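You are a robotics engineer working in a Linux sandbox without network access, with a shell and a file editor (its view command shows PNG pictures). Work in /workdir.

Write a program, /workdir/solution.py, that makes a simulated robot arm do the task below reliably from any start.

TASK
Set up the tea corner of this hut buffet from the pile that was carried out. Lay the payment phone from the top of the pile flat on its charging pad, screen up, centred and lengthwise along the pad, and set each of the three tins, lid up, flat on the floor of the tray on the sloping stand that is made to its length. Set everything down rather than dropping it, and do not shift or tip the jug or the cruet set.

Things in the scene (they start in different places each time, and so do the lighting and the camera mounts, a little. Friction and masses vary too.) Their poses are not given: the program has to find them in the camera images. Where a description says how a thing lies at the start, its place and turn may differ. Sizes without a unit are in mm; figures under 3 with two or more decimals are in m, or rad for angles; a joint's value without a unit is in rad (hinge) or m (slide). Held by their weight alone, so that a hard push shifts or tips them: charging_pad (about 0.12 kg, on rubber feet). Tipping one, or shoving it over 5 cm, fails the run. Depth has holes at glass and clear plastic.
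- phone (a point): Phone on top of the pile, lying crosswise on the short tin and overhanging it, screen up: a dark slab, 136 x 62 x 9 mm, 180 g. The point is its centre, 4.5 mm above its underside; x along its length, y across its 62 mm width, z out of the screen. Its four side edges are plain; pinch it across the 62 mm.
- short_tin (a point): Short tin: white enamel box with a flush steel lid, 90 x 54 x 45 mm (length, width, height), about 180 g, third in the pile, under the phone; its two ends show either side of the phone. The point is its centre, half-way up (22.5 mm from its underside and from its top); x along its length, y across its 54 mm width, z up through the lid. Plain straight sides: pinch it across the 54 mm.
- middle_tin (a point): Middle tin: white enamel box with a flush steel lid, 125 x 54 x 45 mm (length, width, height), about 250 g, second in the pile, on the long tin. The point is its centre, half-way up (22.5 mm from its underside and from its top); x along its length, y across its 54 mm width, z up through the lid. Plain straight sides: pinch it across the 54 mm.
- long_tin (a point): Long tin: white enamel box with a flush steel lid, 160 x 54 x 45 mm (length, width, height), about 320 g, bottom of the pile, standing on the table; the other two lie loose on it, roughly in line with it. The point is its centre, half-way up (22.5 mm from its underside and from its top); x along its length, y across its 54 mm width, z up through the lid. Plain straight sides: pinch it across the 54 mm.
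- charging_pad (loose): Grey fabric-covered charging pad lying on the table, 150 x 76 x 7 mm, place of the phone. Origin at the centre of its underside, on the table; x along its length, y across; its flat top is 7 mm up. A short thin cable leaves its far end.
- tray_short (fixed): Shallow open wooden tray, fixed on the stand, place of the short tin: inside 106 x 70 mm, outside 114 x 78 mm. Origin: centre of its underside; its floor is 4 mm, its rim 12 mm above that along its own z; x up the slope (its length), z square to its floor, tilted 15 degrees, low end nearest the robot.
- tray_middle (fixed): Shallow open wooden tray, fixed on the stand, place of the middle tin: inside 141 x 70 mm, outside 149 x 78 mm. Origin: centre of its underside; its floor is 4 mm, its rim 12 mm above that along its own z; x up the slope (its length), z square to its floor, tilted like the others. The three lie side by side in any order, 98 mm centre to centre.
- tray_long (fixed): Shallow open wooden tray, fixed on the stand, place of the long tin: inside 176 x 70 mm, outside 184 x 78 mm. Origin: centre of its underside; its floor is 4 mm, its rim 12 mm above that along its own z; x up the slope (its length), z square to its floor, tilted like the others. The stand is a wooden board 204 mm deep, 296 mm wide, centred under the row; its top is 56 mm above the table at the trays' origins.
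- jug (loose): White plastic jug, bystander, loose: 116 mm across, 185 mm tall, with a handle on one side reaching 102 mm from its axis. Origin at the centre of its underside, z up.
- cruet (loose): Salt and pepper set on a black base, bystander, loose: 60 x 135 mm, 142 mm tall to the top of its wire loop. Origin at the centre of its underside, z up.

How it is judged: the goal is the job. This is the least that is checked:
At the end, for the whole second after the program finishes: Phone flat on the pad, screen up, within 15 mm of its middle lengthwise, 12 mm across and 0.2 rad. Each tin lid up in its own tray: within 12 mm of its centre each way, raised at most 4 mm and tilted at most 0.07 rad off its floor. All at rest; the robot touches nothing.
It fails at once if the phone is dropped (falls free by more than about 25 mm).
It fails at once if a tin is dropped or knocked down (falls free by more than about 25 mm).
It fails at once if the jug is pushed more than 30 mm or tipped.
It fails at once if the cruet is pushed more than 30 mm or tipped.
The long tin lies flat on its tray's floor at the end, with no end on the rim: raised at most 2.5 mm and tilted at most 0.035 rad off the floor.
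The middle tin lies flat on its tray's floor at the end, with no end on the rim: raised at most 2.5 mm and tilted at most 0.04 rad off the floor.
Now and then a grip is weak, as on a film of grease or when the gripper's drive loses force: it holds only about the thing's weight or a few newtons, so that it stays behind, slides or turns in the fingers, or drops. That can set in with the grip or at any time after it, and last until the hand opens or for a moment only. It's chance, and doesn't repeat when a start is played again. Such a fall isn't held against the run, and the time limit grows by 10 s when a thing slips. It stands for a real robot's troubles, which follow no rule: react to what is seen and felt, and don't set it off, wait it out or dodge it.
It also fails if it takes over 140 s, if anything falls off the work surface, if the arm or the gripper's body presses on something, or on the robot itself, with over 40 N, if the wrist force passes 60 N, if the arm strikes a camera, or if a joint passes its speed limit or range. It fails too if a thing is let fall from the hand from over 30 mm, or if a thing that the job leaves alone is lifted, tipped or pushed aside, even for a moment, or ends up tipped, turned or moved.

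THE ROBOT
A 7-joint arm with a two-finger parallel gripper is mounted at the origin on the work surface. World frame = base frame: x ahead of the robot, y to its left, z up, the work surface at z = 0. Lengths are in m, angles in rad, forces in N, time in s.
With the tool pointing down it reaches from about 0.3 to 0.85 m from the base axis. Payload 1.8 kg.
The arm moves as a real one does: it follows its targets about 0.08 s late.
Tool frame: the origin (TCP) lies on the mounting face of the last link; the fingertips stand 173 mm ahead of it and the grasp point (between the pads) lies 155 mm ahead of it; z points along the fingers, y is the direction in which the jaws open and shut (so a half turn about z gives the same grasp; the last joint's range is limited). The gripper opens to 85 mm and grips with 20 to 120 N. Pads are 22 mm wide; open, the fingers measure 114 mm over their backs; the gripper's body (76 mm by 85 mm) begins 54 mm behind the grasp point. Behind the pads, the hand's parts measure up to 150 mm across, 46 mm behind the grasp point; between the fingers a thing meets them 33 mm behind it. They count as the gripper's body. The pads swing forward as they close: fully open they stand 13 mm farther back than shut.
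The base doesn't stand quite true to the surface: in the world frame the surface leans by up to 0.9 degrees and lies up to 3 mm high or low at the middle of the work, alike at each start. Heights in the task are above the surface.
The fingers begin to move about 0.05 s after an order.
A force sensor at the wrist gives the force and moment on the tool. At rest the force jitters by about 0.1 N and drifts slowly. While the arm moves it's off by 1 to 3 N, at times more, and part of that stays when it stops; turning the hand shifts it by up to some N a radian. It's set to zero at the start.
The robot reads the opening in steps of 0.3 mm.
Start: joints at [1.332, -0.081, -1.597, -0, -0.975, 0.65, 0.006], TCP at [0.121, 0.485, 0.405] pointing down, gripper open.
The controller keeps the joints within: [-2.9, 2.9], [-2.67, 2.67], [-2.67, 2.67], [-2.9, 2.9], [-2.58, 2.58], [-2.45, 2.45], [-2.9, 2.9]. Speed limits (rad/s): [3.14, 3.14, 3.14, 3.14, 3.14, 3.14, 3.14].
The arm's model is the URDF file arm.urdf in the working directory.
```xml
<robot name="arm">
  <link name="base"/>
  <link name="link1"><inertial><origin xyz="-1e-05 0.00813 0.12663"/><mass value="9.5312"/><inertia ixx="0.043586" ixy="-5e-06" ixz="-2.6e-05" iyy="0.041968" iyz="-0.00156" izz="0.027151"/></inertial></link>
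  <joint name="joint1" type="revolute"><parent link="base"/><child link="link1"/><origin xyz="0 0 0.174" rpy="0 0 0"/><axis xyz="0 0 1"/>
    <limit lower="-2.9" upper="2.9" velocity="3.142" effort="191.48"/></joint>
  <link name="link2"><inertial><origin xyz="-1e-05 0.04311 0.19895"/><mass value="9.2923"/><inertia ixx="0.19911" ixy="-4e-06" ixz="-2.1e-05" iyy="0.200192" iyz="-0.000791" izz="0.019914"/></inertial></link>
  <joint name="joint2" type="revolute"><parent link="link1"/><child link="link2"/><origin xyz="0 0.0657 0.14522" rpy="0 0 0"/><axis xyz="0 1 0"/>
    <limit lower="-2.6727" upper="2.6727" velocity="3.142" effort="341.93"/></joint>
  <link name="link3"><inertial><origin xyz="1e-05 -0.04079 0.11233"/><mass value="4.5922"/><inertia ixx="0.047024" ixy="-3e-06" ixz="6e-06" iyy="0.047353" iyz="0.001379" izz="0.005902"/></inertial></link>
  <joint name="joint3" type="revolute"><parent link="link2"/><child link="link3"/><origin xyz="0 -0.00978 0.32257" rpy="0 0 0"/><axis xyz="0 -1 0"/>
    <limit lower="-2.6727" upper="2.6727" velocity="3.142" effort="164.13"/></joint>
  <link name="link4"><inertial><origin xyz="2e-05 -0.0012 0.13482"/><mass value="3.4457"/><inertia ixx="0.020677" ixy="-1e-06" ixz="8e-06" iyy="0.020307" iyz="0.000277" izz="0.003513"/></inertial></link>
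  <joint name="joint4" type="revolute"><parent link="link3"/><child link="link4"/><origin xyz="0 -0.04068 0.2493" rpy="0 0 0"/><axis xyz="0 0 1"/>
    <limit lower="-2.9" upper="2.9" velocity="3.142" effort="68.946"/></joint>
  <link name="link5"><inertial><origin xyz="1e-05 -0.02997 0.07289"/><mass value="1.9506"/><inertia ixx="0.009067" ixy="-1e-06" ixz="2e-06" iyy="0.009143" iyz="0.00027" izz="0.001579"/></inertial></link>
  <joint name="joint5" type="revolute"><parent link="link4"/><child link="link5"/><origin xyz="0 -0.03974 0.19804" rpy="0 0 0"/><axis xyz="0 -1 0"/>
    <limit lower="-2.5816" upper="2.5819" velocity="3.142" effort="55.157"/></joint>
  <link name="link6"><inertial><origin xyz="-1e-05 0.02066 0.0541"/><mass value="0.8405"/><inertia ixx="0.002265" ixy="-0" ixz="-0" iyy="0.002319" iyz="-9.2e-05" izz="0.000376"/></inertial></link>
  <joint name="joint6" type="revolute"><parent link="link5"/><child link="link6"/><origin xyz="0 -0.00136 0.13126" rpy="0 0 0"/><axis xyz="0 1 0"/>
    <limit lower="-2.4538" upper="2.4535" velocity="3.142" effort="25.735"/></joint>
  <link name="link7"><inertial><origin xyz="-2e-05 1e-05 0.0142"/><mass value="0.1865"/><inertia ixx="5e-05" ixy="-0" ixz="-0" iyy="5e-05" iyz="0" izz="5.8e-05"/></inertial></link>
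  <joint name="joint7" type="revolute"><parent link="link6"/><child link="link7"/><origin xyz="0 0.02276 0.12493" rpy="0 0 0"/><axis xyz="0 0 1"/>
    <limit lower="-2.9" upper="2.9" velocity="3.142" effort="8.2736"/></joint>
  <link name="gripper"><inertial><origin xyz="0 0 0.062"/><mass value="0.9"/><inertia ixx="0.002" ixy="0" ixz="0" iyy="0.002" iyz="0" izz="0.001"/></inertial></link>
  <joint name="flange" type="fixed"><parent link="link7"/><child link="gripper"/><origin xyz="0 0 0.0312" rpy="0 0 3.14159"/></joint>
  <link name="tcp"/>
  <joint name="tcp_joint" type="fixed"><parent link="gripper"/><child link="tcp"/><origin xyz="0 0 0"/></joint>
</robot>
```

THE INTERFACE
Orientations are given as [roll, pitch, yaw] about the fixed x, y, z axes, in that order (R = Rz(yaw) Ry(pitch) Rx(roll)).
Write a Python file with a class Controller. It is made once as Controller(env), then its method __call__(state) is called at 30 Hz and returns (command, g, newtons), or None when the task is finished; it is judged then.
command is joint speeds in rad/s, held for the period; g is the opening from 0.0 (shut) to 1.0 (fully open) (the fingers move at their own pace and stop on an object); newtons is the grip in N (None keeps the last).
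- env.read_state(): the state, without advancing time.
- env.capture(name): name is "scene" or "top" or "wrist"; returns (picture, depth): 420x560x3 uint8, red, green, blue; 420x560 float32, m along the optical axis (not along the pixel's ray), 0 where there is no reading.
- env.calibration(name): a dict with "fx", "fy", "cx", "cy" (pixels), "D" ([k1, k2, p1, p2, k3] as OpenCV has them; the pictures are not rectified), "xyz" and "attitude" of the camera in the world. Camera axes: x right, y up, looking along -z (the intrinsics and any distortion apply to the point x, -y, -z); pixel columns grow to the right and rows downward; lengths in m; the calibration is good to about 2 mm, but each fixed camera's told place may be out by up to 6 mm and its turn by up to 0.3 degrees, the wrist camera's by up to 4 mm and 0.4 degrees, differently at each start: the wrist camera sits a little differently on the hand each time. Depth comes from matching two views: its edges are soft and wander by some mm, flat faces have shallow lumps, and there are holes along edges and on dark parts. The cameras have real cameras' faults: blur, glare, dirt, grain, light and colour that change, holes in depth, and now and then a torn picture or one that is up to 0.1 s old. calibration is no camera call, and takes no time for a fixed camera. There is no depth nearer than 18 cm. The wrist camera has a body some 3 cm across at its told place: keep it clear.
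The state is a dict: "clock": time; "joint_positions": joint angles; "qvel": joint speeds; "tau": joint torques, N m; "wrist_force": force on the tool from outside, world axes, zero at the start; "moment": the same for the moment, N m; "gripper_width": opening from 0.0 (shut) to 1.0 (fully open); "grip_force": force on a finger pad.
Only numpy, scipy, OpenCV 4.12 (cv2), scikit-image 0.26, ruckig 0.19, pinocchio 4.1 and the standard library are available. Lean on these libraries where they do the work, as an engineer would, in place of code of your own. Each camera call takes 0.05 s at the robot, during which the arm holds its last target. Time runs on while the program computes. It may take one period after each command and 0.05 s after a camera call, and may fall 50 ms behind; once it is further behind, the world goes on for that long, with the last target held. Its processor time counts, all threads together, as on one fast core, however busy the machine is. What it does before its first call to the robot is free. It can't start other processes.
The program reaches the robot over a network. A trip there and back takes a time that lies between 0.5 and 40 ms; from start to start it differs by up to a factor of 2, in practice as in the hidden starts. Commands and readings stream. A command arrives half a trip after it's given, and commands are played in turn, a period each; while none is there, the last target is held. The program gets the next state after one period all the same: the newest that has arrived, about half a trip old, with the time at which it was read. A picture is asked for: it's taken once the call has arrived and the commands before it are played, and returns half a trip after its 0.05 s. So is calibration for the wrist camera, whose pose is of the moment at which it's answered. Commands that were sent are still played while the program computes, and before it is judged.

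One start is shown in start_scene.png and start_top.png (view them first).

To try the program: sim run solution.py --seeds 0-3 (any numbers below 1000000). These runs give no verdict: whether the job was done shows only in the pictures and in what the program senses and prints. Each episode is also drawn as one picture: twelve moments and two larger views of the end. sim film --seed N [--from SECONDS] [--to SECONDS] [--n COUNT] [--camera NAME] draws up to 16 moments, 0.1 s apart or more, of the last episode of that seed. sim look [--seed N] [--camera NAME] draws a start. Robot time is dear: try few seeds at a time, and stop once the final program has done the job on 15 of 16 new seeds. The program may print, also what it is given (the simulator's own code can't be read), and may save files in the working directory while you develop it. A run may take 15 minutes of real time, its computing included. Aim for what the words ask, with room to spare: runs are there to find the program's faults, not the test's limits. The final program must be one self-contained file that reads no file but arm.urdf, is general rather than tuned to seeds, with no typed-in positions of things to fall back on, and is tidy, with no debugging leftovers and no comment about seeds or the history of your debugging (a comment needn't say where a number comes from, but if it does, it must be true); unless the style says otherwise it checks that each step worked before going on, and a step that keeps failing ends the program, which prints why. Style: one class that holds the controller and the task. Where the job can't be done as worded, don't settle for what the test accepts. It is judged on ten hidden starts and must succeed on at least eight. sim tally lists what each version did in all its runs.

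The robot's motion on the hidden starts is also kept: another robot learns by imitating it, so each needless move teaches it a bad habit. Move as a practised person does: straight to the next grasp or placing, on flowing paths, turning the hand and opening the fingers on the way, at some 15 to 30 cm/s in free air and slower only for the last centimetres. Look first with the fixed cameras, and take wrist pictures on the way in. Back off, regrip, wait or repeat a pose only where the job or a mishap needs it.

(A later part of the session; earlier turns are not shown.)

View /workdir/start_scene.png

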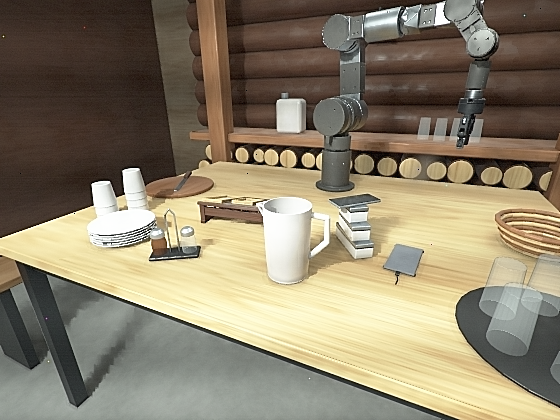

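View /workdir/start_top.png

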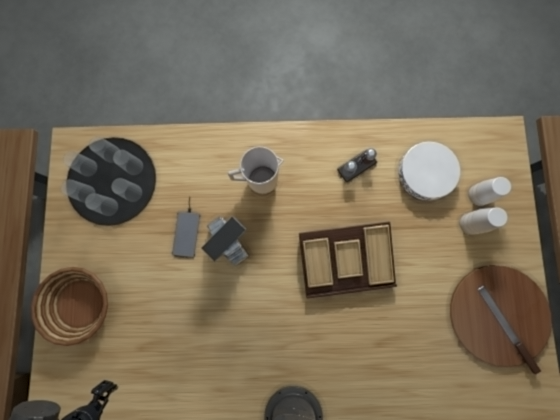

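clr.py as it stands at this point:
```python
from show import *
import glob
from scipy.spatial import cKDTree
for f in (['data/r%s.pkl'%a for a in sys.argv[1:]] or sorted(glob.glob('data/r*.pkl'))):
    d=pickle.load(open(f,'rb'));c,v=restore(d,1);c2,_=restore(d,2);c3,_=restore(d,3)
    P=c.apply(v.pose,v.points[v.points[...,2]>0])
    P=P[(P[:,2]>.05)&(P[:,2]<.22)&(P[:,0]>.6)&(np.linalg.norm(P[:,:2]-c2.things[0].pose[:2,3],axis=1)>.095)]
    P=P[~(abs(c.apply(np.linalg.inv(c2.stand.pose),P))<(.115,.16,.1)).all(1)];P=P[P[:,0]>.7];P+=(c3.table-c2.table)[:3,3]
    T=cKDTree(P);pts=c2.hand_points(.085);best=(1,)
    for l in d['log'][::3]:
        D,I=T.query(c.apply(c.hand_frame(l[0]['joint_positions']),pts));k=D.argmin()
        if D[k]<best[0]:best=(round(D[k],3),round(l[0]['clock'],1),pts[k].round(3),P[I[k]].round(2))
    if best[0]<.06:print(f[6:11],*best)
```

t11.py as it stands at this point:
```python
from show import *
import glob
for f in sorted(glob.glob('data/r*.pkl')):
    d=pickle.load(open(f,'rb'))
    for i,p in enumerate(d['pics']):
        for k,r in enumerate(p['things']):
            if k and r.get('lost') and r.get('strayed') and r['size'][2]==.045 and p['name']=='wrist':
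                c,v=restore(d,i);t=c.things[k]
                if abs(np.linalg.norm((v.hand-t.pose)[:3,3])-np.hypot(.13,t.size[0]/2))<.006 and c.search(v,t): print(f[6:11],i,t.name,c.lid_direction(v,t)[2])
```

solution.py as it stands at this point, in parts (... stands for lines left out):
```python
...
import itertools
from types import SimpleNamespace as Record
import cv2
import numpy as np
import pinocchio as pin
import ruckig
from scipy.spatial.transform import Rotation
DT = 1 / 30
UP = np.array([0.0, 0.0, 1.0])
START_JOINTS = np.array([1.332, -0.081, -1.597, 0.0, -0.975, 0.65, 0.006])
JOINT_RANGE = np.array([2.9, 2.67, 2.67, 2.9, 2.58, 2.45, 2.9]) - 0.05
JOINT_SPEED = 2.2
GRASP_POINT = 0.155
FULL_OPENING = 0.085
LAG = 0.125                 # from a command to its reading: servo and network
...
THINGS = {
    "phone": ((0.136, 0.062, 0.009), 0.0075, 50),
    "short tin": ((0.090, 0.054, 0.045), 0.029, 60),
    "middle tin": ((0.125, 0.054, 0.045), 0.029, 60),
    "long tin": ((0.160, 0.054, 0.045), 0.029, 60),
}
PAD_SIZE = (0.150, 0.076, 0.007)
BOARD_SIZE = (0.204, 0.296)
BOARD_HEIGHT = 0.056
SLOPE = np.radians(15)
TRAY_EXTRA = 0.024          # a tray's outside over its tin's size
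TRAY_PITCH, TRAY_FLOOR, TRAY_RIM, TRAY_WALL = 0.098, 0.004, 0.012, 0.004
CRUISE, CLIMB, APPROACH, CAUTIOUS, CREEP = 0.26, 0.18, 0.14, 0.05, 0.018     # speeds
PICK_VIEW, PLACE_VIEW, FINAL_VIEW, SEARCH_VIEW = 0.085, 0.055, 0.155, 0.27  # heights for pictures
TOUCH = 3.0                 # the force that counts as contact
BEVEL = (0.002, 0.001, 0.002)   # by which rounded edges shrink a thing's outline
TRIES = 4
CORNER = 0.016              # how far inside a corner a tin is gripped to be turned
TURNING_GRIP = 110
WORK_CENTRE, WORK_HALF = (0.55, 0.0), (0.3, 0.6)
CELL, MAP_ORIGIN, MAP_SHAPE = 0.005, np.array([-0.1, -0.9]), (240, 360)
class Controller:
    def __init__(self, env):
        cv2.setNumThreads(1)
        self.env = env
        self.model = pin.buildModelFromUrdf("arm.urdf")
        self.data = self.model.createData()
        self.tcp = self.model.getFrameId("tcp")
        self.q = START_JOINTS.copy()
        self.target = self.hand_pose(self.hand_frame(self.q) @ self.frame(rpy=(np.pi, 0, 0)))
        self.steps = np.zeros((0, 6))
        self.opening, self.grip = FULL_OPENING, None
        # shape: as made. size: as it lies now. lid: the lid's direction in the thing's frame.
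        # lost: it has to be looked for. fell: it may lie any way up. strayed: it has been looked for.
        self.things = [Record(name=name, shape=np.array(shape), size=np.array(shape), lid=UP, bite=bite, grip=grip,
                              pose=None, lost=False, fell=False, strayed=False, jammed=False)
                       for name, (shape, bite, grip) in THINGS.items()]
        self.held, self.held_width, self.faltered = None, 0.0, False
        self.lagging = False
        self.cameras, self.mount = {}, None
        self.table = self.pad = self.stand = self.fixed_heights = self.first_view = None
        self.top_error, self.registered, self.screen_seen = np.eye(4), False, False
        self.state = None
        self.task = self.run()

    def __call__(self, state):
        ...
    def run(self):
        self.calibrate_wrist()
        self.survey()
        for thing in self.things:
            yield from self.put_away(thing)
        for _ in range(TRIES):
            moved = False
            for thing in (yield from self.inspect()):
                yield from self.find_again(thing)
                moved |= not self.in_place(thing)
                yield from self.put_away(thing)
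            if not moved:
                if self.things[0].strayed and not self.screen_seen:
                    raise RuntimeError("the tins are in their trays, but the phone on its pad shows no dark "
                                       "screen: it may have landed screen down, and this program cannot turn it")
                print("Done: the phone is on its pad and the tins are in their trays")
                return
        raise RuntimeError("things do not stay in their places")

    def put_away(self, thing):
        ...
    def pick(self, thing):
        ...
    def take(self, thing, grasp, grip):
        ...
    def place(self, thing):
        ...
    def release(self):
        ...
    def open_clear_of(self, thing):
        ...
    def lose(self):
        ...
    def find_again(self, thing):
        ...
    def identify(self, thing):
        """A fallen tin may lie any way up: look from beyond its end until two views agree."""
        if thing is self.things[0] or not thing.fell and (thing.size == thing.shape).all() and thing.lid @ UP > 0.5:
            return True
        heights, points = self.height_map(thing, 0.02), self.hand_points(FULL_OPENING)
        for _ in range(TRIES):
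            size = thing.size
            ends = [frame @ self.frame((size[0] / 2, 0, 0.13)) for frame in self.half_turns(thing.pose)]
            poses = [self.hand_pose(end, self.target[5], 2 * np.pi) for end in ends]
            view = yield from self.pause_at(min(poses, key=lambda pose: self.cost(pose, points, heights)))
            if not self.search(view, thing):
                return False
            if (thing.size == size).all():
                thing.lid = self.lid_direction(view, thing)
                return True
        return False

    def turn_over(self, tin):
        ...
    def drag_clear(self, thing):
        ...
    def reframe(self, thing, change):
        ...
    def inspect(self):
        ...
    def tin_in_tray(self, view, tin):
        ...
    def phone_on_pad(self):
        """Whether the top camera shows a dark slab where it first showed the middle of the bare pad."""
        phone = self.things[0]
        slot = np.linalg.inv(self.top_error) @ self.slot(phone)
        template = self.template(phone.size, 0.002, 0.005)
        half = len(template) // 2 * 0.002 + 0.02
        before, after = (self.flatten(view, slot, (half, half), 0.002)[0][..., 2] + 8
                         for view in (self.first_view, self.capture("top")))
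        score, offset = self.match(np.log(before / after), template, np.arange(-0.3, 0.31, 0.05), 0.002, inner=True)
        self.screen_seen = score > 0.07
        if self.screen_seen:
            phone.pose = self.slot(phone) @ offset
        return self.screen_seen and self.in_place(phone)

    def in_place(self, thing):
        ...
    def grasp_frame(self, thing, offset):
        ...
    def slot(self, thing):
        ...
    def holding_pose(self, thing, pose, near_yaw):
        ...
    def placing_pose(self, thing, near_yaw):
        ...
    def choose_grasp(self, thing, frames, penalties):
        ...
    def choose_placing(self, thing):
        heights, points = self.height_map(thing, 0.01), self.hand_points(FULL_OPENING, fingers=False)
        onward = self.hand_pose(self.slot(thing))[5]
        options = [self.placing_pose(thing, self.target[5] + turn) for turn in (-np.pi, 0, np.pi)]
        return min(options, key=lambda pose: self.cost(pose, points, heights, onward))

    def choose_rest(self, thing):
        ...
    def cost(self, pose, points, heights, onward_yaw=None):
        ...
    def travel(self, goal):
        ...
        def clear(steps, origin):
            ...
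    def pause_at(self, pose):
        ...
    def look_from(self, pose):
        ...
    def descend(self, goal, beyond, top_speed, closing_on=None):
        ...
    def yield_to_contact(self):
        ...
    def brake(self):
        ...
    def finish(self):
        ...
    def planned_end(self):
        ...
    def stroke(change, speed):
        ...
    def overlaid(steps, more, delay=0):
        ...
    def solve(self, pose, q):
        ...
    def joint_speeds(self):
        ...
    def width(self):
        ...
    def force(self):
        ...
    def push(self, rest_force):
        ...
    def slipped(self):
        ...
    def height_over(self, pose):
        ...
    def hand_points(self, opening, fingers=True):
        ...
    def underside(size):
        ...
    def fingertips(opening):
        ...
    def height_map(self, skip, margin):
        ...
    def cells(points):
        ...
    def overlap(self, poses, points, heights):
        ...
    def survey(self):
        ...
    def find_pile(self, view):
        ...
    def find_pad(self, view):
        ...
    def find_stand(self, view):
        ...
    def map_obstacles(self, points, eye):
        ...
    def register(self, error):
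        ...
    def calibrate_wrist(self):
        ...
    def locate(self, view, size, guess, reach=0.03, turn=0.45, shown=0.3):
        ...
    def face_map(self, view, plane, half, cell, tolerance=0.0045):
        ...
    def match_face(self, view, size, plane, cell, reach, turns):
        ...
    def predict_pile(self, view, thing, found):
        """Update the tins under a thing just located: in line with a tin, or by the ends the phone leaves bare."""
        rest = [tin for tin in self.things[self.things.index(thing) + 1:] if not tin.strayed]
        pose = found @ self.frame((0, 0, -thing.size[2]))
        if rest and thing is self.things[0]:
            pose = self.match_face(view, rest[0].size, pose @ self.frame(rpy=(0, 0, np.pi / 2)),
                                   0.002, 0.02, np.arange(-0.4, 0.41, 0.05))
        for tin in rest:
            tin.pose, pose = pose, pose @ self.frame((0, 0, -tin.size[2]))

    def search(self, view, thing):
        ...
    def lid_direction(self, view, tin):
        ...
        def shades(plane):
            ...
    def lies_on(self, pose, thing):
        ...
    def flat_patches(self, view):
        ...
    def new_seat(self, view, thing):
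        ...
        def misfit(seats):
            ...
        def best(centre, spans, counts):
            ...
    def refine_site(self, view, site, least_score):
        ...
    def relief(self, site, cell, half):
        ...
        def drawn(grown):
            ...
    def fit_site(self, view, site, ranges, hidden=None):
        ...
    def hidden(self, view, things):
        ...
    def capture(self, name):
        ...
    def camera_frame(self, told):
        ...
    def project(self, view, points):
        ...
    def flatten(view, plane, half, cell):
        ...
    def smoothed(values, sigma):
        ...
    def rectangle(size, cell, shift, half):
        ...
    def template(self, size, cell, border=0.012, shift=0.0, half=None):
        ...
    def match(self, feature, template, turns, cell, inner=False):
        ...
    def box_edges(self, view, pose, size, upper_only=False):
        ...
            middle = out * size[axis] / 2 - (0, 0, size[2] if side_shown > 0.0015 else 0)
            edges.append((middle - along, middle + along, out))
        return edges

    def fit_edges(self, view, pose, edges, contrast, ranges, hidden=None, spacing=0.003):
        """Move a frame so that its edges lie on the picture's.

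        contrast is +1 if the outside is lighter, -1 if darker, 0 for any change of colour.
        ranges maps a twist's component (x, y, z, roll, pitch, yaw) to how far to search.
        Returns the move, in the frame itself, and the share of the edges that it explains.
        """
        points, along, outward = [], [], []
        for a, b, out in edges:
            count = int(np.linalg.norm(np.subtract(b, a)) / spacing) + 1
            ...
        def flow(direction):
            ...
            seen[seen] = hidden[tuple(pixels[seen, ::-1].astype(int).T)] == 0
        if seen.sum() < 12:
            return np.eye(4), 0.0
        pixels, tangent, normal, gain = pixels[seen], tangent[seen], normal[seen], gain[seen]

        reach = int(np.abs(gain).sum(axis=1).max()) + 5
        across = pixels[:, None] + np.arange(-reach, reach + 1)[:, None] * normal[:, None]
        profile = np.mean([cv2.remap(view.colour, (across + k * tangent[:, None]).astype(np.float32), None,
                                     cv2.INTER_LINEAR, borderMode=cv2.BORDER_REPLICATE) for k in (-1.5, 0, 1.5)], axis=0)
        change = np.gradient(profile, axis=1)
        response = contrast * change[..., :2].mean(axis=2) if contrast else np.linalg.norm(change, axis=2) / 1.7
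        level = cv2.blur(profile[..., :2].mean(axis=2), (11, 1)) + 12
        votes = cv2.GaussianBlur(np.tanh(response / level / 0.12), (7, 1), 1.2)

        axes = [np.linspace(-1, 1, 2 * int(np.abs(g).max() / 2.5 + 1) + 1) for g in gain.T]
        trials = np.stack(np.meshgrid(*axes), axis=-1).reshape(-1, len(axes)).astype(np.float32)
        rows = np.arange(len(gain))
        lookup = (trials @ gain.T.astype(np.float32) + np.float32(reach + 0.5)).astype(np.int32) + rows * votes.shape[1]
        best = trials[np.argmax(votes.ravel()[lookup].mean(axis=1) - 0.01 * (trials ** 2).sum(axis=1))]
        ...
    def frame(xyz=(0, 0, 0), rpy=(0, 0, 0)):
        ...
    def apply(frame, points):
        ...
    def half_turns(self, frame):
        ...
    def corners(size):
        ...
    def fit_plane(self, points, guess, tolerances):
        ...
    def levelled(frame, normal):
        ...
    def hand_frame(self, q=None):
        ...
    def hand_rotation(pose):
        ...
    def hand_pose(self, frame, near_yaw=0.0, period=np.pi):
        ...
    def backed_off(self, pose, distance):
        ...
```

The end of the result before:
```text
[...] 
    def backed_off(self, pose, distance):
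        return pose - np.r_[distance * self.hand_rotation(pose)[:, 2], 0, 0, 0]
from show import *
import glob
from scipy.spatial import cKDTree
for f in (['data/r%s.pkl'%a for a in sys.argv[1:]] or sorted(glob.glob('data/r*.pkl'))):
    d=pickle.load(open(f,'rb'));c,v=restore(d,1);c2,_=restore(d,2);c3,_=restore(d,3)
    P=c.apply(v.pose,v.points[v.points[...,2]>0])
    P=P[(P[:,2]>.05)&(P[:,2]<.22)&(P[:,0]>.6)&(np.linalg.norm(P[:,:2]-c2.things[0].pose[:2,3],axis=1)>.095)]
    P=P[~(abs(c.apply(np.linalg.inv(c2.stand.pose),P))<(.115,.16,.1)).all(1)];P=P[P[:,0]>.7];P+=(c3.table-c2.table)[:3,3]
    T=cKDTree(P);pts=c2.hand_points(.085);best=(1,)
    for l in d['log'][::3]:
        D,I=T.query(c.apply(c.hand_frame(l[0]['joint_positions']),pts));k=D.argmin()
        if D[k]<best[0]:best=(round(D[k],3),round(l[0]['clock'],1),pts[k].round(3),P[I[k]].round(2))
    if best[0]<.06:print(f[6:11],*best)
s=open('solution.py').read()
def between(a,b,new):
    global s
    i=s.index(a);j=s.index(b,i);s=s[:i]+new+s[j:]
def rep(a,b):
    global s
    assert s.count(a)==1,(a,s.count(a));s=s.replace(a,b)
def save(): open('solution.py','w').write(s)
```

```bash
cd /workdir && sed -n 308,318p solution.py; sed -n 850,948p solution.py; cat dev.py drop.py; sim tally
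```

```text
        ways = np.c_[np.cos(angles), np.sin(angles)] @ thing.pose[:3, :2].T
        room = self.apply(thing.pose, self.underside(thing.size + (0.06, 0.08, 0)))
        clutter = heights[tuple(self.cells(room + 0.05 * ways[:, None]).T)] - room[:, 2:]
        way = ways[np.argmin(np.maximum(clutter, 0.008).sum(axis=0))]
        yield from self.travel(self.backed_off(press, 0.04))
        self.opening = 0.0
        for _ in range(24):
            yield
        rest_force = self.force()
        if (yield from self.descend(press, 0.008, CAUTIOUS)):
            for speed in np.r_[np.zeros(8), 0.06 * np.sin(np.linspace(0, np.pi, 40))]:

    def lid_direction(self, view, tin):
        """Which way a tin's lid faces, from the dark band that it makes round the white box."""
        def shades(plane):
            colour, _ = self.flatten(view, plane, (0.018, 0.03), 0.0005)
            return np.linspace(-0.03, 0.03, len(colour)), colour.mean(axis=(1, 2)) + 8

        if tin.size[2] != tin.shape[2]:
            y, shade = shades(tin.pose)
            left, right = (shade[np.abs(y - centre) < 0.005].min() for centre in (0.016, -0.016))
            return np.array([0.0, 1.0 if left < right else -1.0, 0.0])
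        side = np.sign(self.apply(np.linalg.inv(tin.pose), view.pose[:3, 3])[0])
        end = self.frame((side * tin.size[0] / 2, 0, -tin.size[2] / 2), (np.pi / 2, 0, side * np.pi / 2))
        y, shade = shades(tin.pose @ end)
        banded = (shade[y > 0] / np.maximum.accumulate(shade[y > 0])).min() < 0.9
        too_dark_for_white = np.median(shades(tin.pose)[1]) < 0.9 * np.median(view.colour[..., 1])
        return UP if banded or too_dark_for_white else -UP

    def lies_on(self, pose, thing):
        """Whether a frame's origin is part of a thing's upper face."""
        offset = self.apply(np.linalg.inv(thing.pose), pose[:3, 3])
        return (np.abs(offset) < (thing.size[0] / 2, 0.02, 0.005)).all()

    def flat_patches(self, view):
        """The flat, upward patches above the table: a frame on each and its two extents."""
        depth = self.smoothed(np.where(view.points[..., 2] > 0, view.points[..., 2], np.nan), 2.0)[::2, ::2]
        points = self.apply(view.pose, self.cameras["wrist"].rays[::2, ::2] * depth[..., None])
        normals = np.cross(*np.gradient(points, axis=(0, 1)))
        normals /= np.linalg.norm(normals, axis=2, keepdims=True) + 1e-12
        bend = np.linalg.norm(normals - cv2.blur(normals, (5, 5)), axis=2)
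        raised = self.apply(np.linalg.inv(self.table), points)[..., 2] > 0.005
        flat = (bend < 0.15) & (normals[..., 2] > 0.65) & raised & (depth > 0.15)
        count, labels = cv2.connectedComponents(cv2.erode(flat.astype(np.uint8), np.ones((2, 2))), connectivity=4)
        for label in np.nonzero(np.bincount(labels.ravel(), minlength=count)[1:] > 150)[0] + 1:
            patch = points[labels == label]
            normal = np.median(normals[labels == label], axis=0)
            plane = self.fit_plane(patch, self.levelled(self.frame(patch.mean(axis=0)), normal), (0.005, 0.002))
            local = self.apply(np.linalg.inv(plane), patch)
            centre, extent, angle = cv2.minAreaRect(1000 * local[np.abs(local[:, 2]) < 0.004, :2].astype(np.float32))
            yaw = np.radians(angle + (90 if extent[1] > extent[0] else 0))
            yield plane @ self.frame((*np.divide(centre, 1000), 0), (0, 0, yaw)), np.sort(extent)[::-1] / 1000

    def new_seat(self, view, thing):
        """The held thing's frame in the hand if it has slid or turned between the fingers, else None.

        It is too near to have depth, so it shows as a hole whose right border in each row
        tells how far off its side is. The left border is in the second view's shadow.
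        """
        fingertip = self.project(view, self.apply(view.hand, np.array([0.011, 0, self.fingertips(self.width())])))
        rows, middle = np.arange(2, int(fingertip[1]) - 8, 3), int(fingertip[0])
        border = np.argmax(view.points[rows, middle:, 2] > 0, axis=1)
        eye = self.mount[:3, 3]
        rays = self.cameras["wrist"].rays[rows, middle] @ self.mount[:3, :3].T
        length, width, height = thing.size - BEVEL

        def misfit(seats):
            x, z, pitch = seats.T[:, :, None].astype(np.float32)
            near, far = 0.0, np.inf
            for (a, b), middle_at, span in (((np.cos(pitch), np.sin(pitch)), 0, length),
                                            ((-np.sin(pitch), np.cos(pitch)), thing.size[2] / 2, height)):
                start = a * (eye[0] - x) + b * (eye[2] - z) - middle_at
                rate = a * rays[:, 0] + b * rays[:, 2] + 1e-9
                near = np.maximum(near, -start / rate - span / 2 / np.abs(rate))
                far = np.minimum(far, -start / rate + span / 2 / np.abs(rate))
            column = view.matrix[0, 0] * (width / 2 - eye[1]) / np.maximum(near, 0.02) + view.matrix[0, 2]
            return np.minimum(np.abs(np.where(near < far, column - middle, 0) - border), 8).mean(axis=1)

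        def best(centre, spans, counts):
            seats = centre + np.array(list(itertools.product(*map(np.linspace, np.negative(spans), spans, counts))))
            errors = misfit(seats)
            return seats[np.argmin(errors)], errors.min()

        before = np.array([*thing.in_hand[[0, 2], 3], np.arcsin(thing.in_hand[2, 0])])
        _, error = best(before, (0.003, 0.004, 0.04), (5, 5, 5))
        seat, _ = best(before + (0, 0.01, 0), (0.021, 0.018, 0.8), (15, 10, 21))
        seat, seat_error = best(seat, (0.003, 0.004, 0.08), (7, 7, 9))
        if error < 0.3 + 1.2 * seat_error:
            return None
        return self.frame((seat[0], 0, seat[1]), (np.pi, -seat[2], 0))

    def refine_site(self, view, site, least_score):
        """Correct the pad's or the stand's pose by its relief in the depth, then by its edges in colour."""
        points = self.apply(np.linalg.inv(site.pose) @ view.pose, view.points[::4, ::4].reshape(-1, 3))
        points = points[(np.abs(points[:, :2]) < np.array(BOARD_SIZE) / 2).all(axis=1)]
        for y, size in site.parts:
            points[(np.abs(points[:, :2] - (0, y)) < np.array(size[:2]) / 2).all(axis=1), 2] -= site.floor
        errors = points[np.abs(points[:, 2]) < 0.012, 2]
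        if len(errors) < 200:
            return
        pose = site.pose @ self.frame((0, 0, np.median(errors)))
        cell = 0.0015
        level = self.face_map(view, pose @ self.frame((0, 0, site.parts[0][1][2])), (0.175, 0.175), cell, 0.0035)
        score, offset = self.match(level, self.relief(site, cell, 0.16), (0.0, -0.012, 0.012), cell, inner=True)
        if score < least_score:
            return
        well_seen = score > 0.2
        site.pose = pose @ offset if well_seen or not site.confirmed else pose
        site.confirmed |= well_seen and site is self.stand
        self.fit_site(view, site, {0: 0.002, 1: 0.002, 5: 0.01}, self.hidden(view, self.things))
import pickle, os, time as _t
exec(open('/workdir/solution.py').read())
Base=Controller
class Rec:
    def __init__(s,env,c): s.env=env;s.c=c;s.pics=[];s.cal={}
    def read_state(s): return s.env.read_state()
    def calibration(s,n):
        r=s.env.calibration(n);s.cal.setdefault(n,r);return r
    def capture(s,n):
        r=s.env.capture(n);s.raw=r;return r
class Controller(Base):
    def __init__(s,env):
        s.rec=Rec(env,s);Base.__init__(s,s.rec);s.log=[];s.pics=[];s.slow=[];s.notes=[]
    def capture(s,n):
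        v=Base.capture(s,n)
        s.pics.append(dict(name=n,raw=s.rec.raw,hand=v.hand,pose=v.pose,state=s.state,held=s.held and s.held.name,tick=len(s.log),
            things=[{k:x for k,x in vars(t).items() if k!='site'} for t in s.things],
            sites={k:dict(vars(getattr(s,k))) for k in('pad','stand') if hasattr(s,k)},table=getattr(s,'table',None),mount=s.mount))
        return v
    def refine_site(s,v,site,least):
        b=site.pose;Base.refine_site(s,v,site,least);d=np.linalg.inv(b)@site.pose;s.notes.append('site%s'%np.round(d[:3,3]*1000).astype(int))
    def descend(s,goal,beyond,*a):
        r=yield from Base.descend(s,goal,beyond,*a)
        if beyond or r:s.notes.append('%s %.1f'%('touch' if r else 'NOTOUCH',s.height_over(goal)*1000))
        return r
    def inspect(s):
        r=yield from Base.inspect(s)
        print(*s.notes);s.notes=[]
        print('final',*[(lambda o:'%s %s tilt %.3f yaw %.3f;'%(t.name,np.round(o[:3,3]*1000,1),np.arccos(min(1,o[2,2])),o[1,0]))(np.linalg.inv(s.slot(t))@t.pose) for t in s.things],'doubt',[t.name for t in r])
        return r
    def __call__(s,st):
        t=_t.process_time()
        try: r=Base.__call__(s,st)
        except Exception:
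            import traceback;print(traceback.format_exc());r=None
        t=_t.process_time()-t
        if t>.045:s.slow.append((round(st['clock'],1),round(t*1000)))
        s.log.append((st,s.target.copy(),s.q.copy(),s.opening,s.held and s.held.name))
        if r is None:
            tag='%d'%(1e6*abs(s.rec.cal['top']['xyz'][0])%100000)
            print('slow',s.slow,'tag',tag)
            pickle.dump(dict(log=s.log,pics=s.pics,cal=s.rec.cal,fixed=getattr(s,'fixed_heights',None)),open(f'/workdir/data/r{tag}.pkl','wb'))
        return r
exec(open('/workdir/dev.py').read())
Dev=Controller
class Controller(Dev):
    """Lets go once, part of the way through a carry."""
    plan=None
    def __call__(s,st):
        r=Dev.__call__(s,st)
        if r is None: return r
        if s.plan is None:
            rng=np.random.default_rng(int(1e6*s.rec.cal['top']['xyz'][0]));s.plan={t.name:rng.uniform(.2,.95) for t in s.things};s.letgo=0;s.n=0
        if s.held is not None and s.held.name in s.plan:
            s.n+=1
            if s.n>5 and s.n/(s.n+len(s.steps))>s.plan[s.held.name]:
                print('DROP',s.held.name,round(st['clock'],1),np.round(s.target,3));del s.plan[s.held.name];s.letgo=5;s.n=0;s.w=s.width()
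        if s.letgo:
            s.letgo-=1;return r[0],(s.w+.004)/.085,r[2]
        return r
version 1, grab.py: 9 runs, on seeds 0-7,22; peak wrist force 1 N, highest fall 0 mm, largest shift of a thing to be left alone 0 mm
version 2, tour.py: 2 runs, on seeds 0-1; peak wrist force 11 N, highest fall 0 mm, largest shift of a thing to be left alone 0 mm
version 3, dev.py: 12 runs, on seeds 0-11; peak wrist force 17 N, highest fall 8 mm, largest shift of a thing to be left alone 0 mm
version 4, drop.py: 14 runs, on seeds 11-17; peak wrist force 28 N, highest fall 130 mm, largest shift of a thing to be left alone 0 mm
version 5, dev.py: 6 runs, on seeds 20-25; peak wrist force 60 N, highest fall 0 mm, largest shift of a thing to be left alone 0 mm
The program as it stands hasn't run.
```

```bash
cd /workdir && cat > e.py <<'E'
exec(open('ed.py').read())
rep("""contrast is +1 if the outside is lighter, -1 if darker, 0 for any change of colour.""","""contrast is +1 if the outside is lighter, -1 if it is darker.""")
rep("""        profile = np.mean([cv2.remap(view.colour, (across + k * tangent[:, None]).astype(np.float32), None,
                                     cv2.INTER_LINEAR, borderMode=cv2.BORDER_REPLICATE) for k in (-1.5, 0, 1.5)], axis=0)
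        change = np.gradient(profile, axis=1)
        response = contrast * change[..., :2].mean(axis=2) if contrast else np.linalg.norm(change, axis=2) / 1.7
        level = cv2.blur(profile[..., :2].mean(axis=2), (11, 1)) + 12
""","""        strips = [cv2.remap(view.colour, (across + k * tangent[:, None]).astype(np.float32), None,
                            cv2.INTER_LINEAR, borderMode=cv2.BORDER_REPLICATE) for k in (-1.5, 0, 1.5)]
        profile = np.mean(strips, axis=0)[..., :2].mean(axis=2)
        response = contrast * np.gradient(profile, axis=1)
        level = cv2.blur(profile, (11, 1)) + 12
""")
rep("""        rest = [tin for tin in self.things[self.things.index(thing) + 1:] if not tin.strayed]
""","""        rest = [tin for tin in self.things[list(THINGS).index(thing.name) + 1:] if not tin.strayed]
""")
rep("heights, points = self.height_map(thing, 0.01), self.hand_points(FULL_OPENING, fingers=False)\n        onward","heights, points = self.height_map(thing, 0.015), self.hand_points(FULL_OPENING, fingers=False)\n        onward")
save()
E
python3 e.py; awk 'length>120' solution.py; python3 -m pyflakes solution.py; for n in $(grep -oP '(?<=def )\w+' solution.py) $(grep -oP '\b[A-Z_]{3,}\b' solution.py | sort -u); do c=$(grep -ow $n solution.py | wc -l); [ $c -lt 2 ] && echo $n; done
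sim run dev.py --seeds 2,22 | sed 's/(forces smoothed.*limit)//'; python3 clr.py 55009
```

```text
__init__
__call__
BORDER_CONSTANT
CC_STAT_AREA
LOCAL_WORLD_ALIGNED
MORPH_CLOSE
MORPH_ELLIPSE
TM_CCORR
seed 2: stopped at 0.13 s: the program stopped with an error, or used up its computing time (0.13 s)
  peaks : {'wrist_N': 0.9, 'joint_speed': 0.01}
  printed:
    Traceback (most recent call last):
      File "/workdir/dev.py", line 40, in __call__
        tag='%d'%(1e6*abs(s.rec.cal['top']['xyz'][0])%100000)
                          ~~~~~~~~~^^^^^^^
    KeyError: 'top'
    Traceback (most recent call last):
      File "/workdir/dev.py", line 33, in __call__
        try: r=Base.__call__(s,st)
               ~~~~~~~~~~~~~^^^^^^
      File "<string>", line 83, in __call__
      File "<string>", line 96, in run
      File "<string>", line 777, in calibrate_wrist
      File "/workdir/dev.py", line 18, in capture
        sites={k:dict(vars(getattr(s,k))) for k in('pad','stand') if hasattr(s,k)},table=getattr(s,'table',None),mount=s.mount))
                      ~~~~^^^^^^^^^^^^^^
    TypeError: vars() argument must have __dict__ attribute
seed 22: stopped at 0.12 s: the program stopped with an error, or used up its computing time (0.12 s)
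  peaks : {'wrist_N': 0.9, 'joint_speed': 0.01}
  printed:
    Traceback (most recent call last):
      File "/workdir/dev.py", line 40, in __call__
        tag='%d'%(1e6*abs(s.rec.cal['top']['xyz'][0])%100000)
                          ~~~~~~~~~^^^^^^^
    KeyError: 'top'
    Traceback (most recent call last):
      File "/workdir/dev.py", line 33, in __call__
        try: r=Base.__call__(s,st)
               ~~~~~~~~~~~~~^^^^^^
      File "<string>", line 83, in __call__
      File "<string>", line 96, in run
      File "<string>", line 777, in calibrate_wrist
      File "/workdir/dev.py", line 18, in capture
        sites={k:dict(vars(getattr(s,k))) for k in('pad','stand') if hasattr(s,k)},table=getattr(s,'table',None),mount=s.mount))
                      ~~~~^^^^^^^^^^^^^^
    TypeError: vars() argument must have __dict__ attribute
2 run
55009 0.01 7.5 [ 0.1   -0.011 -0.105] [0.76 0.1  0.16]
```

```bash
cd /workdir && sed -i "s/if hasattr(s,k)}/if getattr(s,k) is not None}/" dev.py && sim run dev.py --seeds 2,22 | sed 's/(forces smoothed.*limit)//'; python3 clr.py 55009
```

```text
seed 2: ran (36.58 s, 0.47 s of it while the program computed)
  peaks : {'wrist_N': 16.68, 'joint_speed': 0.35}
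  printed:
    site[0 1 0] touch 0.8 site[0 0 2] touch -0.8 site[-1 -1 -1] touch -0.9 site[2 0 1] touch -1.1 site[0 1 0]
    final phone [-4. -4.  0.] tilt 0.000 yaw -0.000; short tin [-8.  -0.  -0.1] tilt 0.010 yaw 0.000; middle tin [-7.  -1.  -0.8] tilt 0.003 yaw 0.000; long tin [-9.   0.  -0.5] tilt 0.008 yaw 0.000; doubt []
    Done: the phone is on its pad and the tins are in their trays
    slow [(0.0, 412), (35.0, 74)] tag 55009
seed 22: ran (37.26 s, 0.46 s of it while the program computed)
  peaks : {'wrist_N': 11.44, 'joint_speed': 0.27}
  printed:
    site[-4  3  0] touch 0.4 site[ 2 -2  1] touch -0.9 site[ 0 -1  0] touch -1.6 site[1 0 0] touch -1.5 site[0 1 0] site[0 0 0]
    final phone [-0.1  0.1  0.4] tilt 0.000 yaw 0.001; short tin [-7.8 -1.  -0.3] tilt 0.012 yaw 0.000; middle tin [-4.8  1.  -1.6] tilt 0.005 yaw 0.015; long tin [-7.8  1.  -1. ] tilt 0.010 yaw 0.000; doubt ['phone']
    Stopped: the tins are in their trays, but the phone on its pad shows no dark screen: it may have landed screen down, and this program cannot turn it
    slow [(0.0, 406), (33.8, 113), (35.8, 53)] tag 52168
seed 2 drawn, picture: /workdir/pics/film_47_2.png
seed 22 drawn, picture: /workdir/pics/film_47_22.png
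2 run
55009 0.014 7.4 [ 0.1   -0.011 -0.105] [0.76 0.1  0.14]
```

```bash
cd /workdir && cat show.py multi.py; python3 - <<'E'
from show import *
d=pickle.load(open('data/r52168.pkl','rb'))
for i,p in enumerate(d['pics']):print(i,p['name'],round(p['state']['clock'],1),p['held'])
E
```

View /workdir/pics/film_47_22.png

```text
import pickle,sys,numpy as np,cv2
from solution import *
def load(tag): return pickle.load(open(f'data/r{tag}.pkl','rb'))
def restore(d,i):
    p=d['pics'][i]
    class Env:
        def read_state(s):return p['state']
        def calibration(s,n):return d['cal'][n]
        def capture(s,n):return p['raw']
    c=Controller(Env());c.state=p['state'];c.mount=p['mount'];c.table=p['table'];c.fixed_heights=d['fixed']
    for k,v in p['sites'].items():setattr(c,k,Record(**v))
    for t,r in zip(c.things,p['things']):
        vars(t).update(r)
        if p['sites']:t.site=c.pad if t.name=='phone' else c.stand
        if t.name==p['held']:c.held=t
    v=c.capture(p['name']);v.hand=p['hand'];v.pose=p['pose']
    return c,v
def box(c,v,im,T,size,col):
    P=c.project(v,c.apply(T,c.corners(size)[[1,3,7,5]]))
    cv2.polylines(im,[np.rint(P*8).astype(np.int32)],True,col,1,cv2.LINE_AA,3)
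if __name__=='__main__':
    d=load(sys.argv[1]);ims=[]
    for i in ([int(a) for a in sys.argv[2:]] or range(2,len(d['pics']))):
        c,v=restore(d,i);im=np.ascontiguousarray((255*(v.colour/255)**.75).astype(np.uint8)[...,::-1])
        for t in c.things:
            try: box(c,v,im,v.hand@t.in_hand if t is c.held else t.pose,t.size,(0,0,255))
            except Exception: pass
        for s in (c.pad,c.stand):
            for y,size in s.parts: box(c,v,im,s.pose@c.frame((0,y,size[2])),size,(0,255,0))
        cv2.putText(im,f"{i} t={c.state['clock']:.1f}",(5,20),0,.6,(255,255,0),2)
        ims.append(im)
    while len(ims)%3:ims.append(ims[0]*0)
    cv2.imwrite('a.png',np.vstack([np.hstack(ims[i:i+3]) for i in range(0,len(ims),3)]))
from show import *
ims=[]
for a in sys.argv[1:]:
    tag,i=a.split(':');d=load(tag);c,v=restore(d,int(i));im=np.ascontiguousarray(v.colour.astype(np.uint8)[...,::-1])
    cv2.putText(im,f"{tag} {int(i)%len(d['pics'])} t={c.state['clock']:.1f}",(5,20),0,.6,(255,255,0),2);ims.append(im)
while len(ims)%3:ims.append(ims[0]*0)
cv2.imwrite('a.png',np.vstack([np.hstack(ims[i:i+3]) for i in range(0,len(ims),3)]))
0 wrist 0.1 None
1 top 0.2 None
2 wrist 3.0 None
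3 wrist 6.5 phone
4 wrist 10.0 None
5 wrist 13.7 short tin
6 wrist 17.6 None
7 wrist 22.1 middle tin
8 wrist 26.9 None
9 wrist 31.0 long tin
10 wrist 33.8 None
11 top 33.9 None
12 wrist 34.0 None
13 top 34.1 None
14 wrist 35.9 None
```

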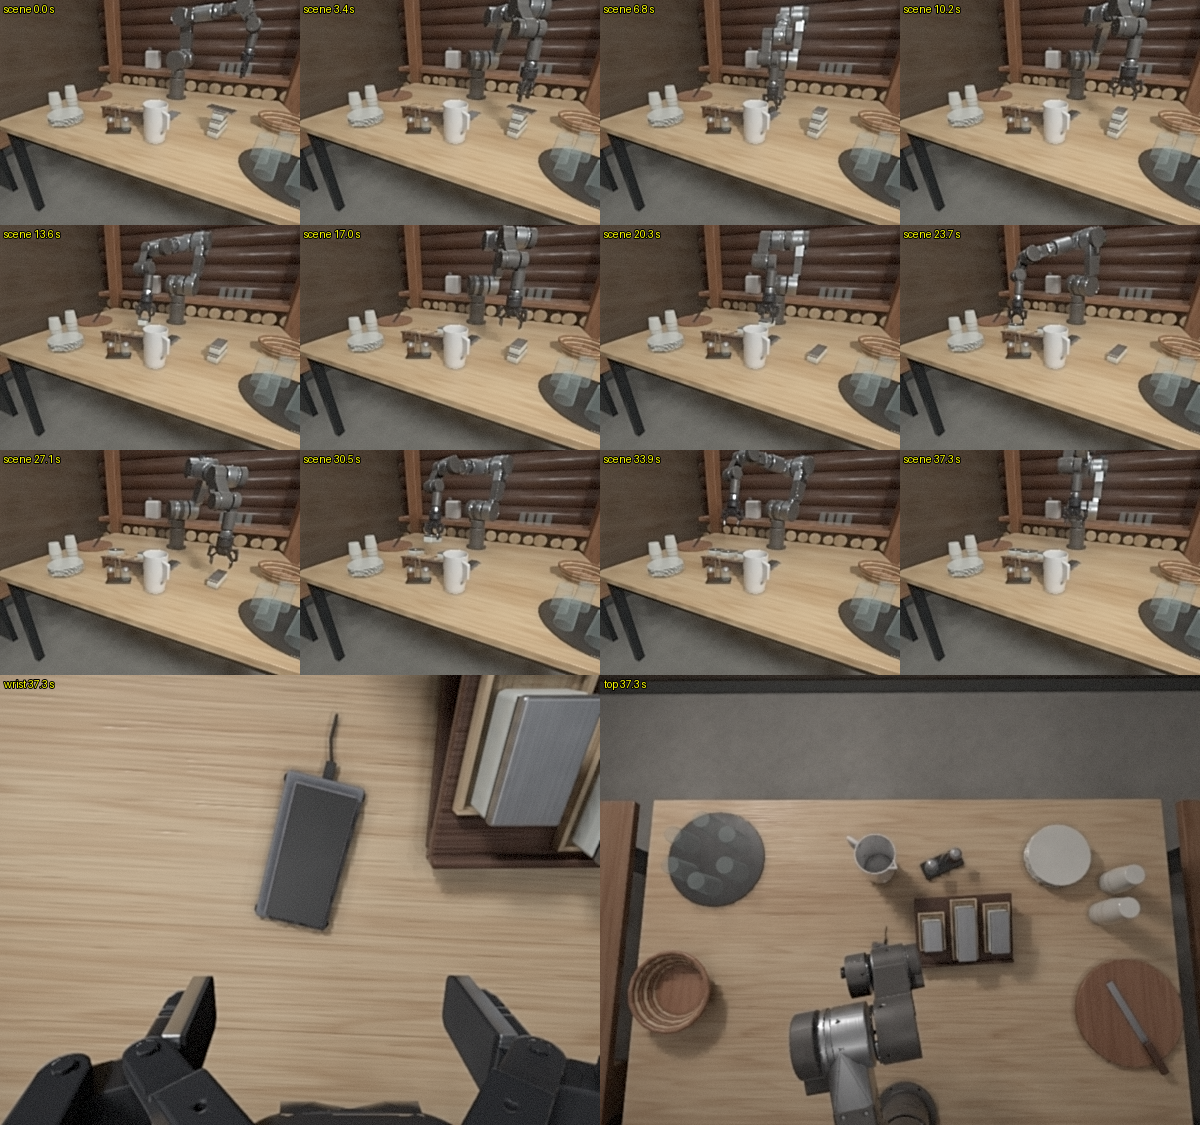

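```bash
cd /workdir && cat > t11.py <<'E'
from show import *
import glob
rows=[]
for f in sorted(glob.glob('data/r*.pkl')):
    d=pickle.load(open(f,'rb'))
    tops=[i for i,p in enumerate(d['pics']) if p['name']=='top']
    if len(tops)<2: continue
    c,v0=restore(d,tops[0]);c2,_=restore(d,2);c3,_=restore(d,3);c,v1=restore(d,tops[-1])
    err=c.frame((c3.table-c2.table)[:3,3])
    slot=np.linalg.inv(err)@c.slot(c.things[0])
    t=c.template(c.things[0].size,.002,.005);half=len(t)//2*.002+.02
    b,a=(c.flatten(v,slot,(half,half),.002)[0] for v in (v0,v1))
    sc,o=c.match(np.log((b[...,2]+8)/(a[...,2]+8)),t,np.arange(-.3,.31,.05),.002,inner=True)
    n=len(b)//2
    print(f[6:11],round(sc,3),np.round(o[:2,3]*1000),b[n-10:n+10,n-25:n+25].mean((0,1)).round(),a[n-10:n+10,n-25:n+25].mean((0,1)).round(),np.median(b,axis=(0,1)).round())
    im=np.hstack([b,a])[...,::-1];im=cv2.resize(np.clip(im*1.6,0,255).astype(np.uint8),None,fx=1.6,fy=1.6);cv2.putText(im,f[6:11],(3,15),0,.5,(255,255,0),1);rows.append(im)
while len(rows)%4:rows.append(rows[0]*0)
cv2.imwrite('a.png',np.vstack([np.hstack(rows[i:i+4]) for i in range(0,len(rows),4)]))
E
python3 t11.py
```

View /workdir/a.png

```text
42004 0.215 [ 0. -2.] [ 94. 104. 108.] [47. 51. 50.] [144. 121.  92.]
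44097 0.16 [2. 0.] [107. 109. 111.] [56. 55. 54.] [158. 129.  99.]
51865 0.182 [-2.  0.] [75. 81. 80.] [41. 44. 40.] [119. 106.  76.]
52168 0.057 [12. 14.] [84. 81. 79.] [86. 80. 72.] [113. 100.  83.]
52604 0.204 [ 0. -4.] [ 90.  92. 100.] [47. 48. 50.] [99. 92. 87.]
52860 0.166 [0. 0.] [ 97.  95. 106.] [55. 54. 56.] [152. 122. 104.]
53406 0.143 [-4.  4.] [75. 75. 88.] [46. 46. 49.] [130. 106.  95.]
55009 0.165 [-4. -4.] [41. 46. 47.] [23. 26. 24.] [93. 81. 55.]
56069 0.132 [-2.  4.] [41. 49. 58.] [21. 24. 28.] [90. 81. 66.]
56938 0.216 [-2. -2.] [62. 69. 77.] [30. 33. 34.] [82. 76. 74.]
57198 0.161 [ 4. -4.] [ 79.  92. 101.] [47. 55. 58.] [124. 115.  95.]
57716 0.145 [ 2. -4.] [ 84.  95. 102.] [53. 58. 58.] [139. 126. 104.]
60825 0.177 [0. 0.] [104. 122. 143.] [56. 64. 71.] [149. 144. 133.]
61263 0.169 [2. 4.] [ 88. 101. 110.] [46. 52. 55.] [143. 132. 109.]
64069 0.164 [ 2. -4.] [86. 89. 89.] [46. 48. 46.] [129. 112.  83.]
65472 0.041 [20. 20.] [82. 82. 88.] [114. 116. 120.] [106.  95.  81.]
68319 0.136 [ 2. -2.] [117. 129. 128.] [80. 82. 77.] [160. 144. 121.]
71823 0.169 [ 0. -4.] [144. 160. 164.] [88. 92. 93.] [194. 172. 149.]
73727 0.156 [0. 4.] [83. 92. 94.] [45. 49. 48.] [104.  96.  88.]
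81081 0.042 [-14.  14.] [74. 79. 85.] [74. 78. 80.] [103.  90.  78.]
83218 0.188 [0. 4.] [106. 105. 107.] [54. 53. 53.] [149. 118.  96.]
83691 0.223 [ 2. -2.] [ 90. 105. 112.] [43. 49. 52.] [139. 127. 107.]
86356 0.147 [-4.  2.] [ 85.  96. 103.] [60. 69. 69.] [113. 110.  96.]
86701 0.111 [-18.   4.] [ 91.  97. 102.] [65. 70. 69.] [127. 112.  90.]
```

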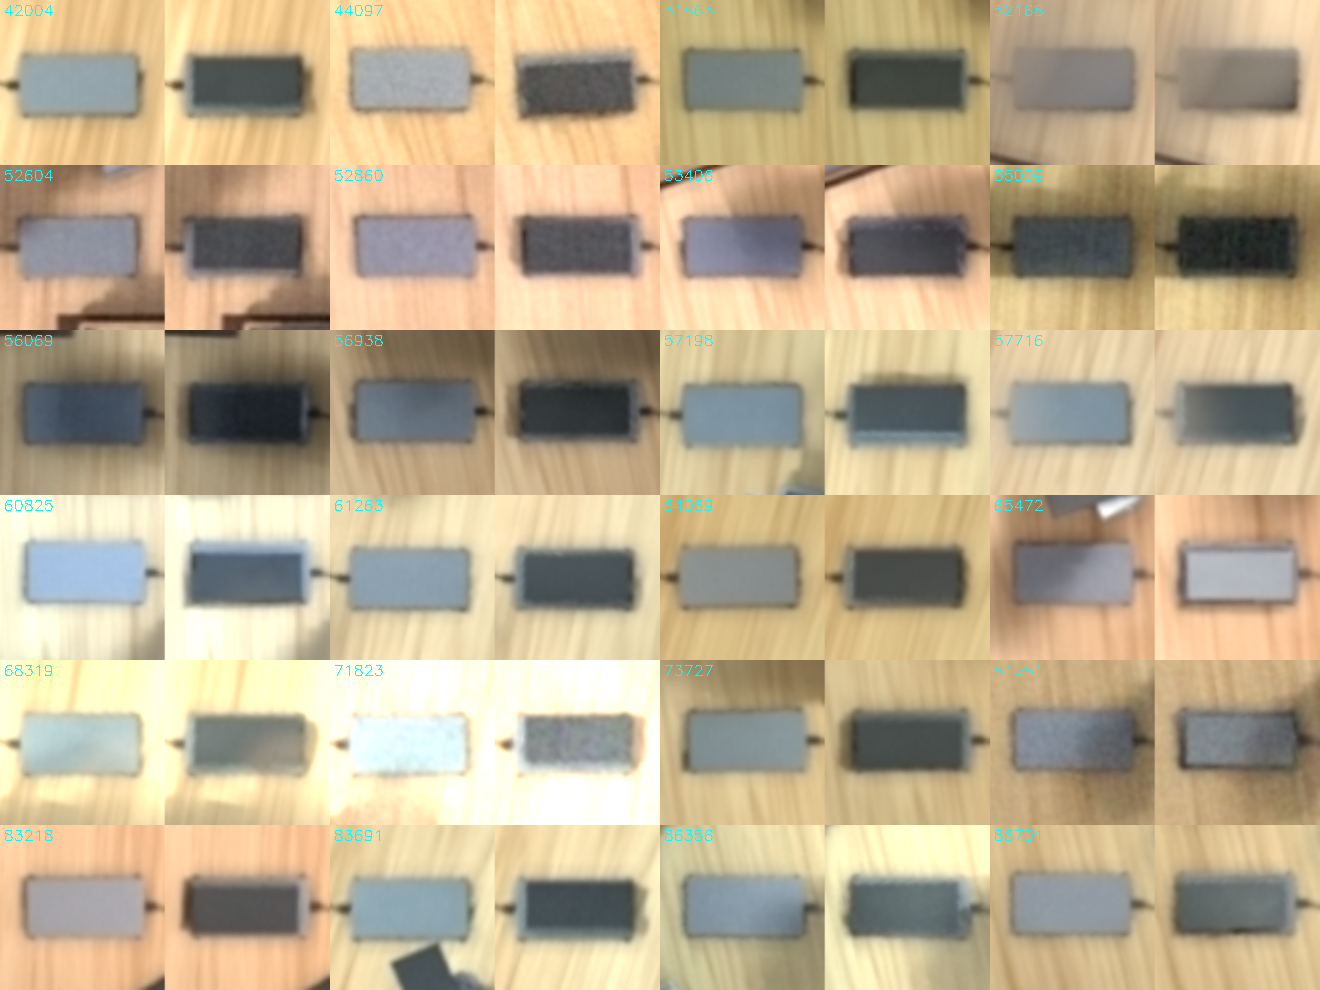

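```bash
cd /workdir && cat > e.py <<'E'
exec(open('ed.py').read())
rep("self.top_error, self.registered, self.screen_seen = np.eye(4), False, False","self.top_error, self.registered, self.screen_in_doubt = np.eye(4), False, False")
rep("""if self.things[0].strayed and not self.screen_seen:
                    raise RuntimeError("the tins are in their trays, but the phone on its pad shows no dark "
                                       "screen: it may have landed screen down, and this program cannot turn it")""",
"""if self.screen_in_doubt:
                    raise RuntimeError("the tins are in their trays, but the phone fell and shows no dark screen "
                                       "on its pad: it may lie screen down, and this program cannot turn it")""")
rep("""        if thing is self.things[0] or not thing.fell and (thing.size == thing.shape).all() and thing.lid @ UP > 0.5:
            return True
""","""        if thing is self.things[0]:
            self.screen_in_doubt |= thing.fell
            return True
        if not thing.fell and (thing.size == thing.shape).all() and thing.lid @ UP > 0.5:
            return True
""")
rep("""        self.screen_seen = score > 0.07
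        if self.screen_seen:
            phone.pose = self.slot(phone) @ offset
        return self.screen_seen and self.in_place(phone)
""","""        if score < 0.07:
            return False
        phone.pose, self.screen_in_doubt = self.slot(phone) @ offset, False
        return self.in_place(phone)
""")
save()
E
python3 e.py; grep -n screen_seen solution.py; sim run drop.py --seeds 14,16 | sed 's/(forces smoothed.*limit)//'
```

```text
seed 14: ran (54.36 s, 1.38 s of it while the program computed)
  peaks : {'wrist_N': 13.76, 'joint_speed': 0.41}
  printed:
    DROP phone 5.4 [ 0.6    0.093  0.124  0.002 -0.008  0.181]
    The phone fell from the fingers
    DROP short tin 11.9 [ 0.5   -0.098  0.153  0.028 -0.167  0.586]
    The short tin fell from the fingers
    DROP middle tin 25.6 [ 0.483  0.077  0.129  0.021 -0.123  0.746]
    The middle tin fell from the fingers
    The long tin stayed behind
    DROP long tin 41.6 [ 0.481  0.025  0.153  0.022 -0.129  0.758]
    The long tin fell from the fingers
    site[0 0 0] site[-4  4  1] site[ 1 -2  2] touch 1.9 site[-2  1 -3] site[ 1 -1  1] touch -0.4 site[-1  1 -1] site[ 3 -2  2] touch -0.9 site[0 1 0]
    final phone [-4. -4.  0.] tilt 0.000 yaw -0.000; short tin [-8.   1.  -0.7] tilt 0.005 yaw -0.000; middle tin [-7.  -1.  -0.5] tilt 0.007 yaw -0.000; long tin [-8.   0.  -0.5] tilt 0.004 yaw -0.000; doubt []
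    Done: the phone is on its pad and the tins are in their trays
    slow [(0.0, 394), (7.5, 86), (13.8, 160), (15.1, 121), (27.5, 138), (29.0, 141), (43.5, 155), (44.9, 99), (52.8, 72)] tag 86356
seed 16: ran (67.58 s, 1.55 s of it while the program computed)
  peaks : {'wrist_N': 21.7, 'joint_speed': 0.4}
  printed:
    DROP phone 5.1 [ 0.52   0.156  0.162 -0.001 -0.007 -0.074]
    The phone fell from the fingers
    DROP short tin 19.1 [ 0.43  -0.267  0.156 -0.016 -0.269 -0.057]
    The short tin fell from the fingers
    DROP middle tin 32.7 [ 0.449 -0.044  0.144 -0.012 -0.199  0.153]
    The middle tin fell from the fingers
    There is no room to grip the middle tin; sliding it clear
    DROP long tin 53.8 [ 0.432 -0.133  0.169 -0.011 -0.179  0.209]
    The long tin fell from the fingers
    site[2 0 0] site[ 0 -2 -1] touch 1.1 site[ 0  2 -1] site[-1 -1  0] touch -0.6 site[0 2 0] touch -1.2 site[-1  0  0] site[ 1 -1  0] touch -0.9 site[1 1 0] site[ 0 -1  0] touch 5.8 site[0 1 0] site[0 0 1]
    final phone [-4.  4.  0.] tilt 0.000 yaw -0.000; short tin [-8.   0.  -0.7] tilt 0.004 yaw 0.000; middle tin [-6.  -2.  -0.4] tilt 0.007 yaw 0.000; long tin [-6.  2. -1.] tilt 0.003 yaw 0.000; doubt []
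    Done: the phone is on its pad and the tins are in their trays
    slow [(0.0, 399), (7.2, 77), (21.1, 112), (22.0, 88), (34.6, 154), (36.0, 111), (42.4, 162), (55.5, 132), (57.1, 78), (64.7, 127), (66.0, 71)] tag 44097
seed 14 drawn, picture: /workdir/pics/film_49_14.png
seed 16 drawn, picture: /workdir/pics/film_49_16.png
2 run
```

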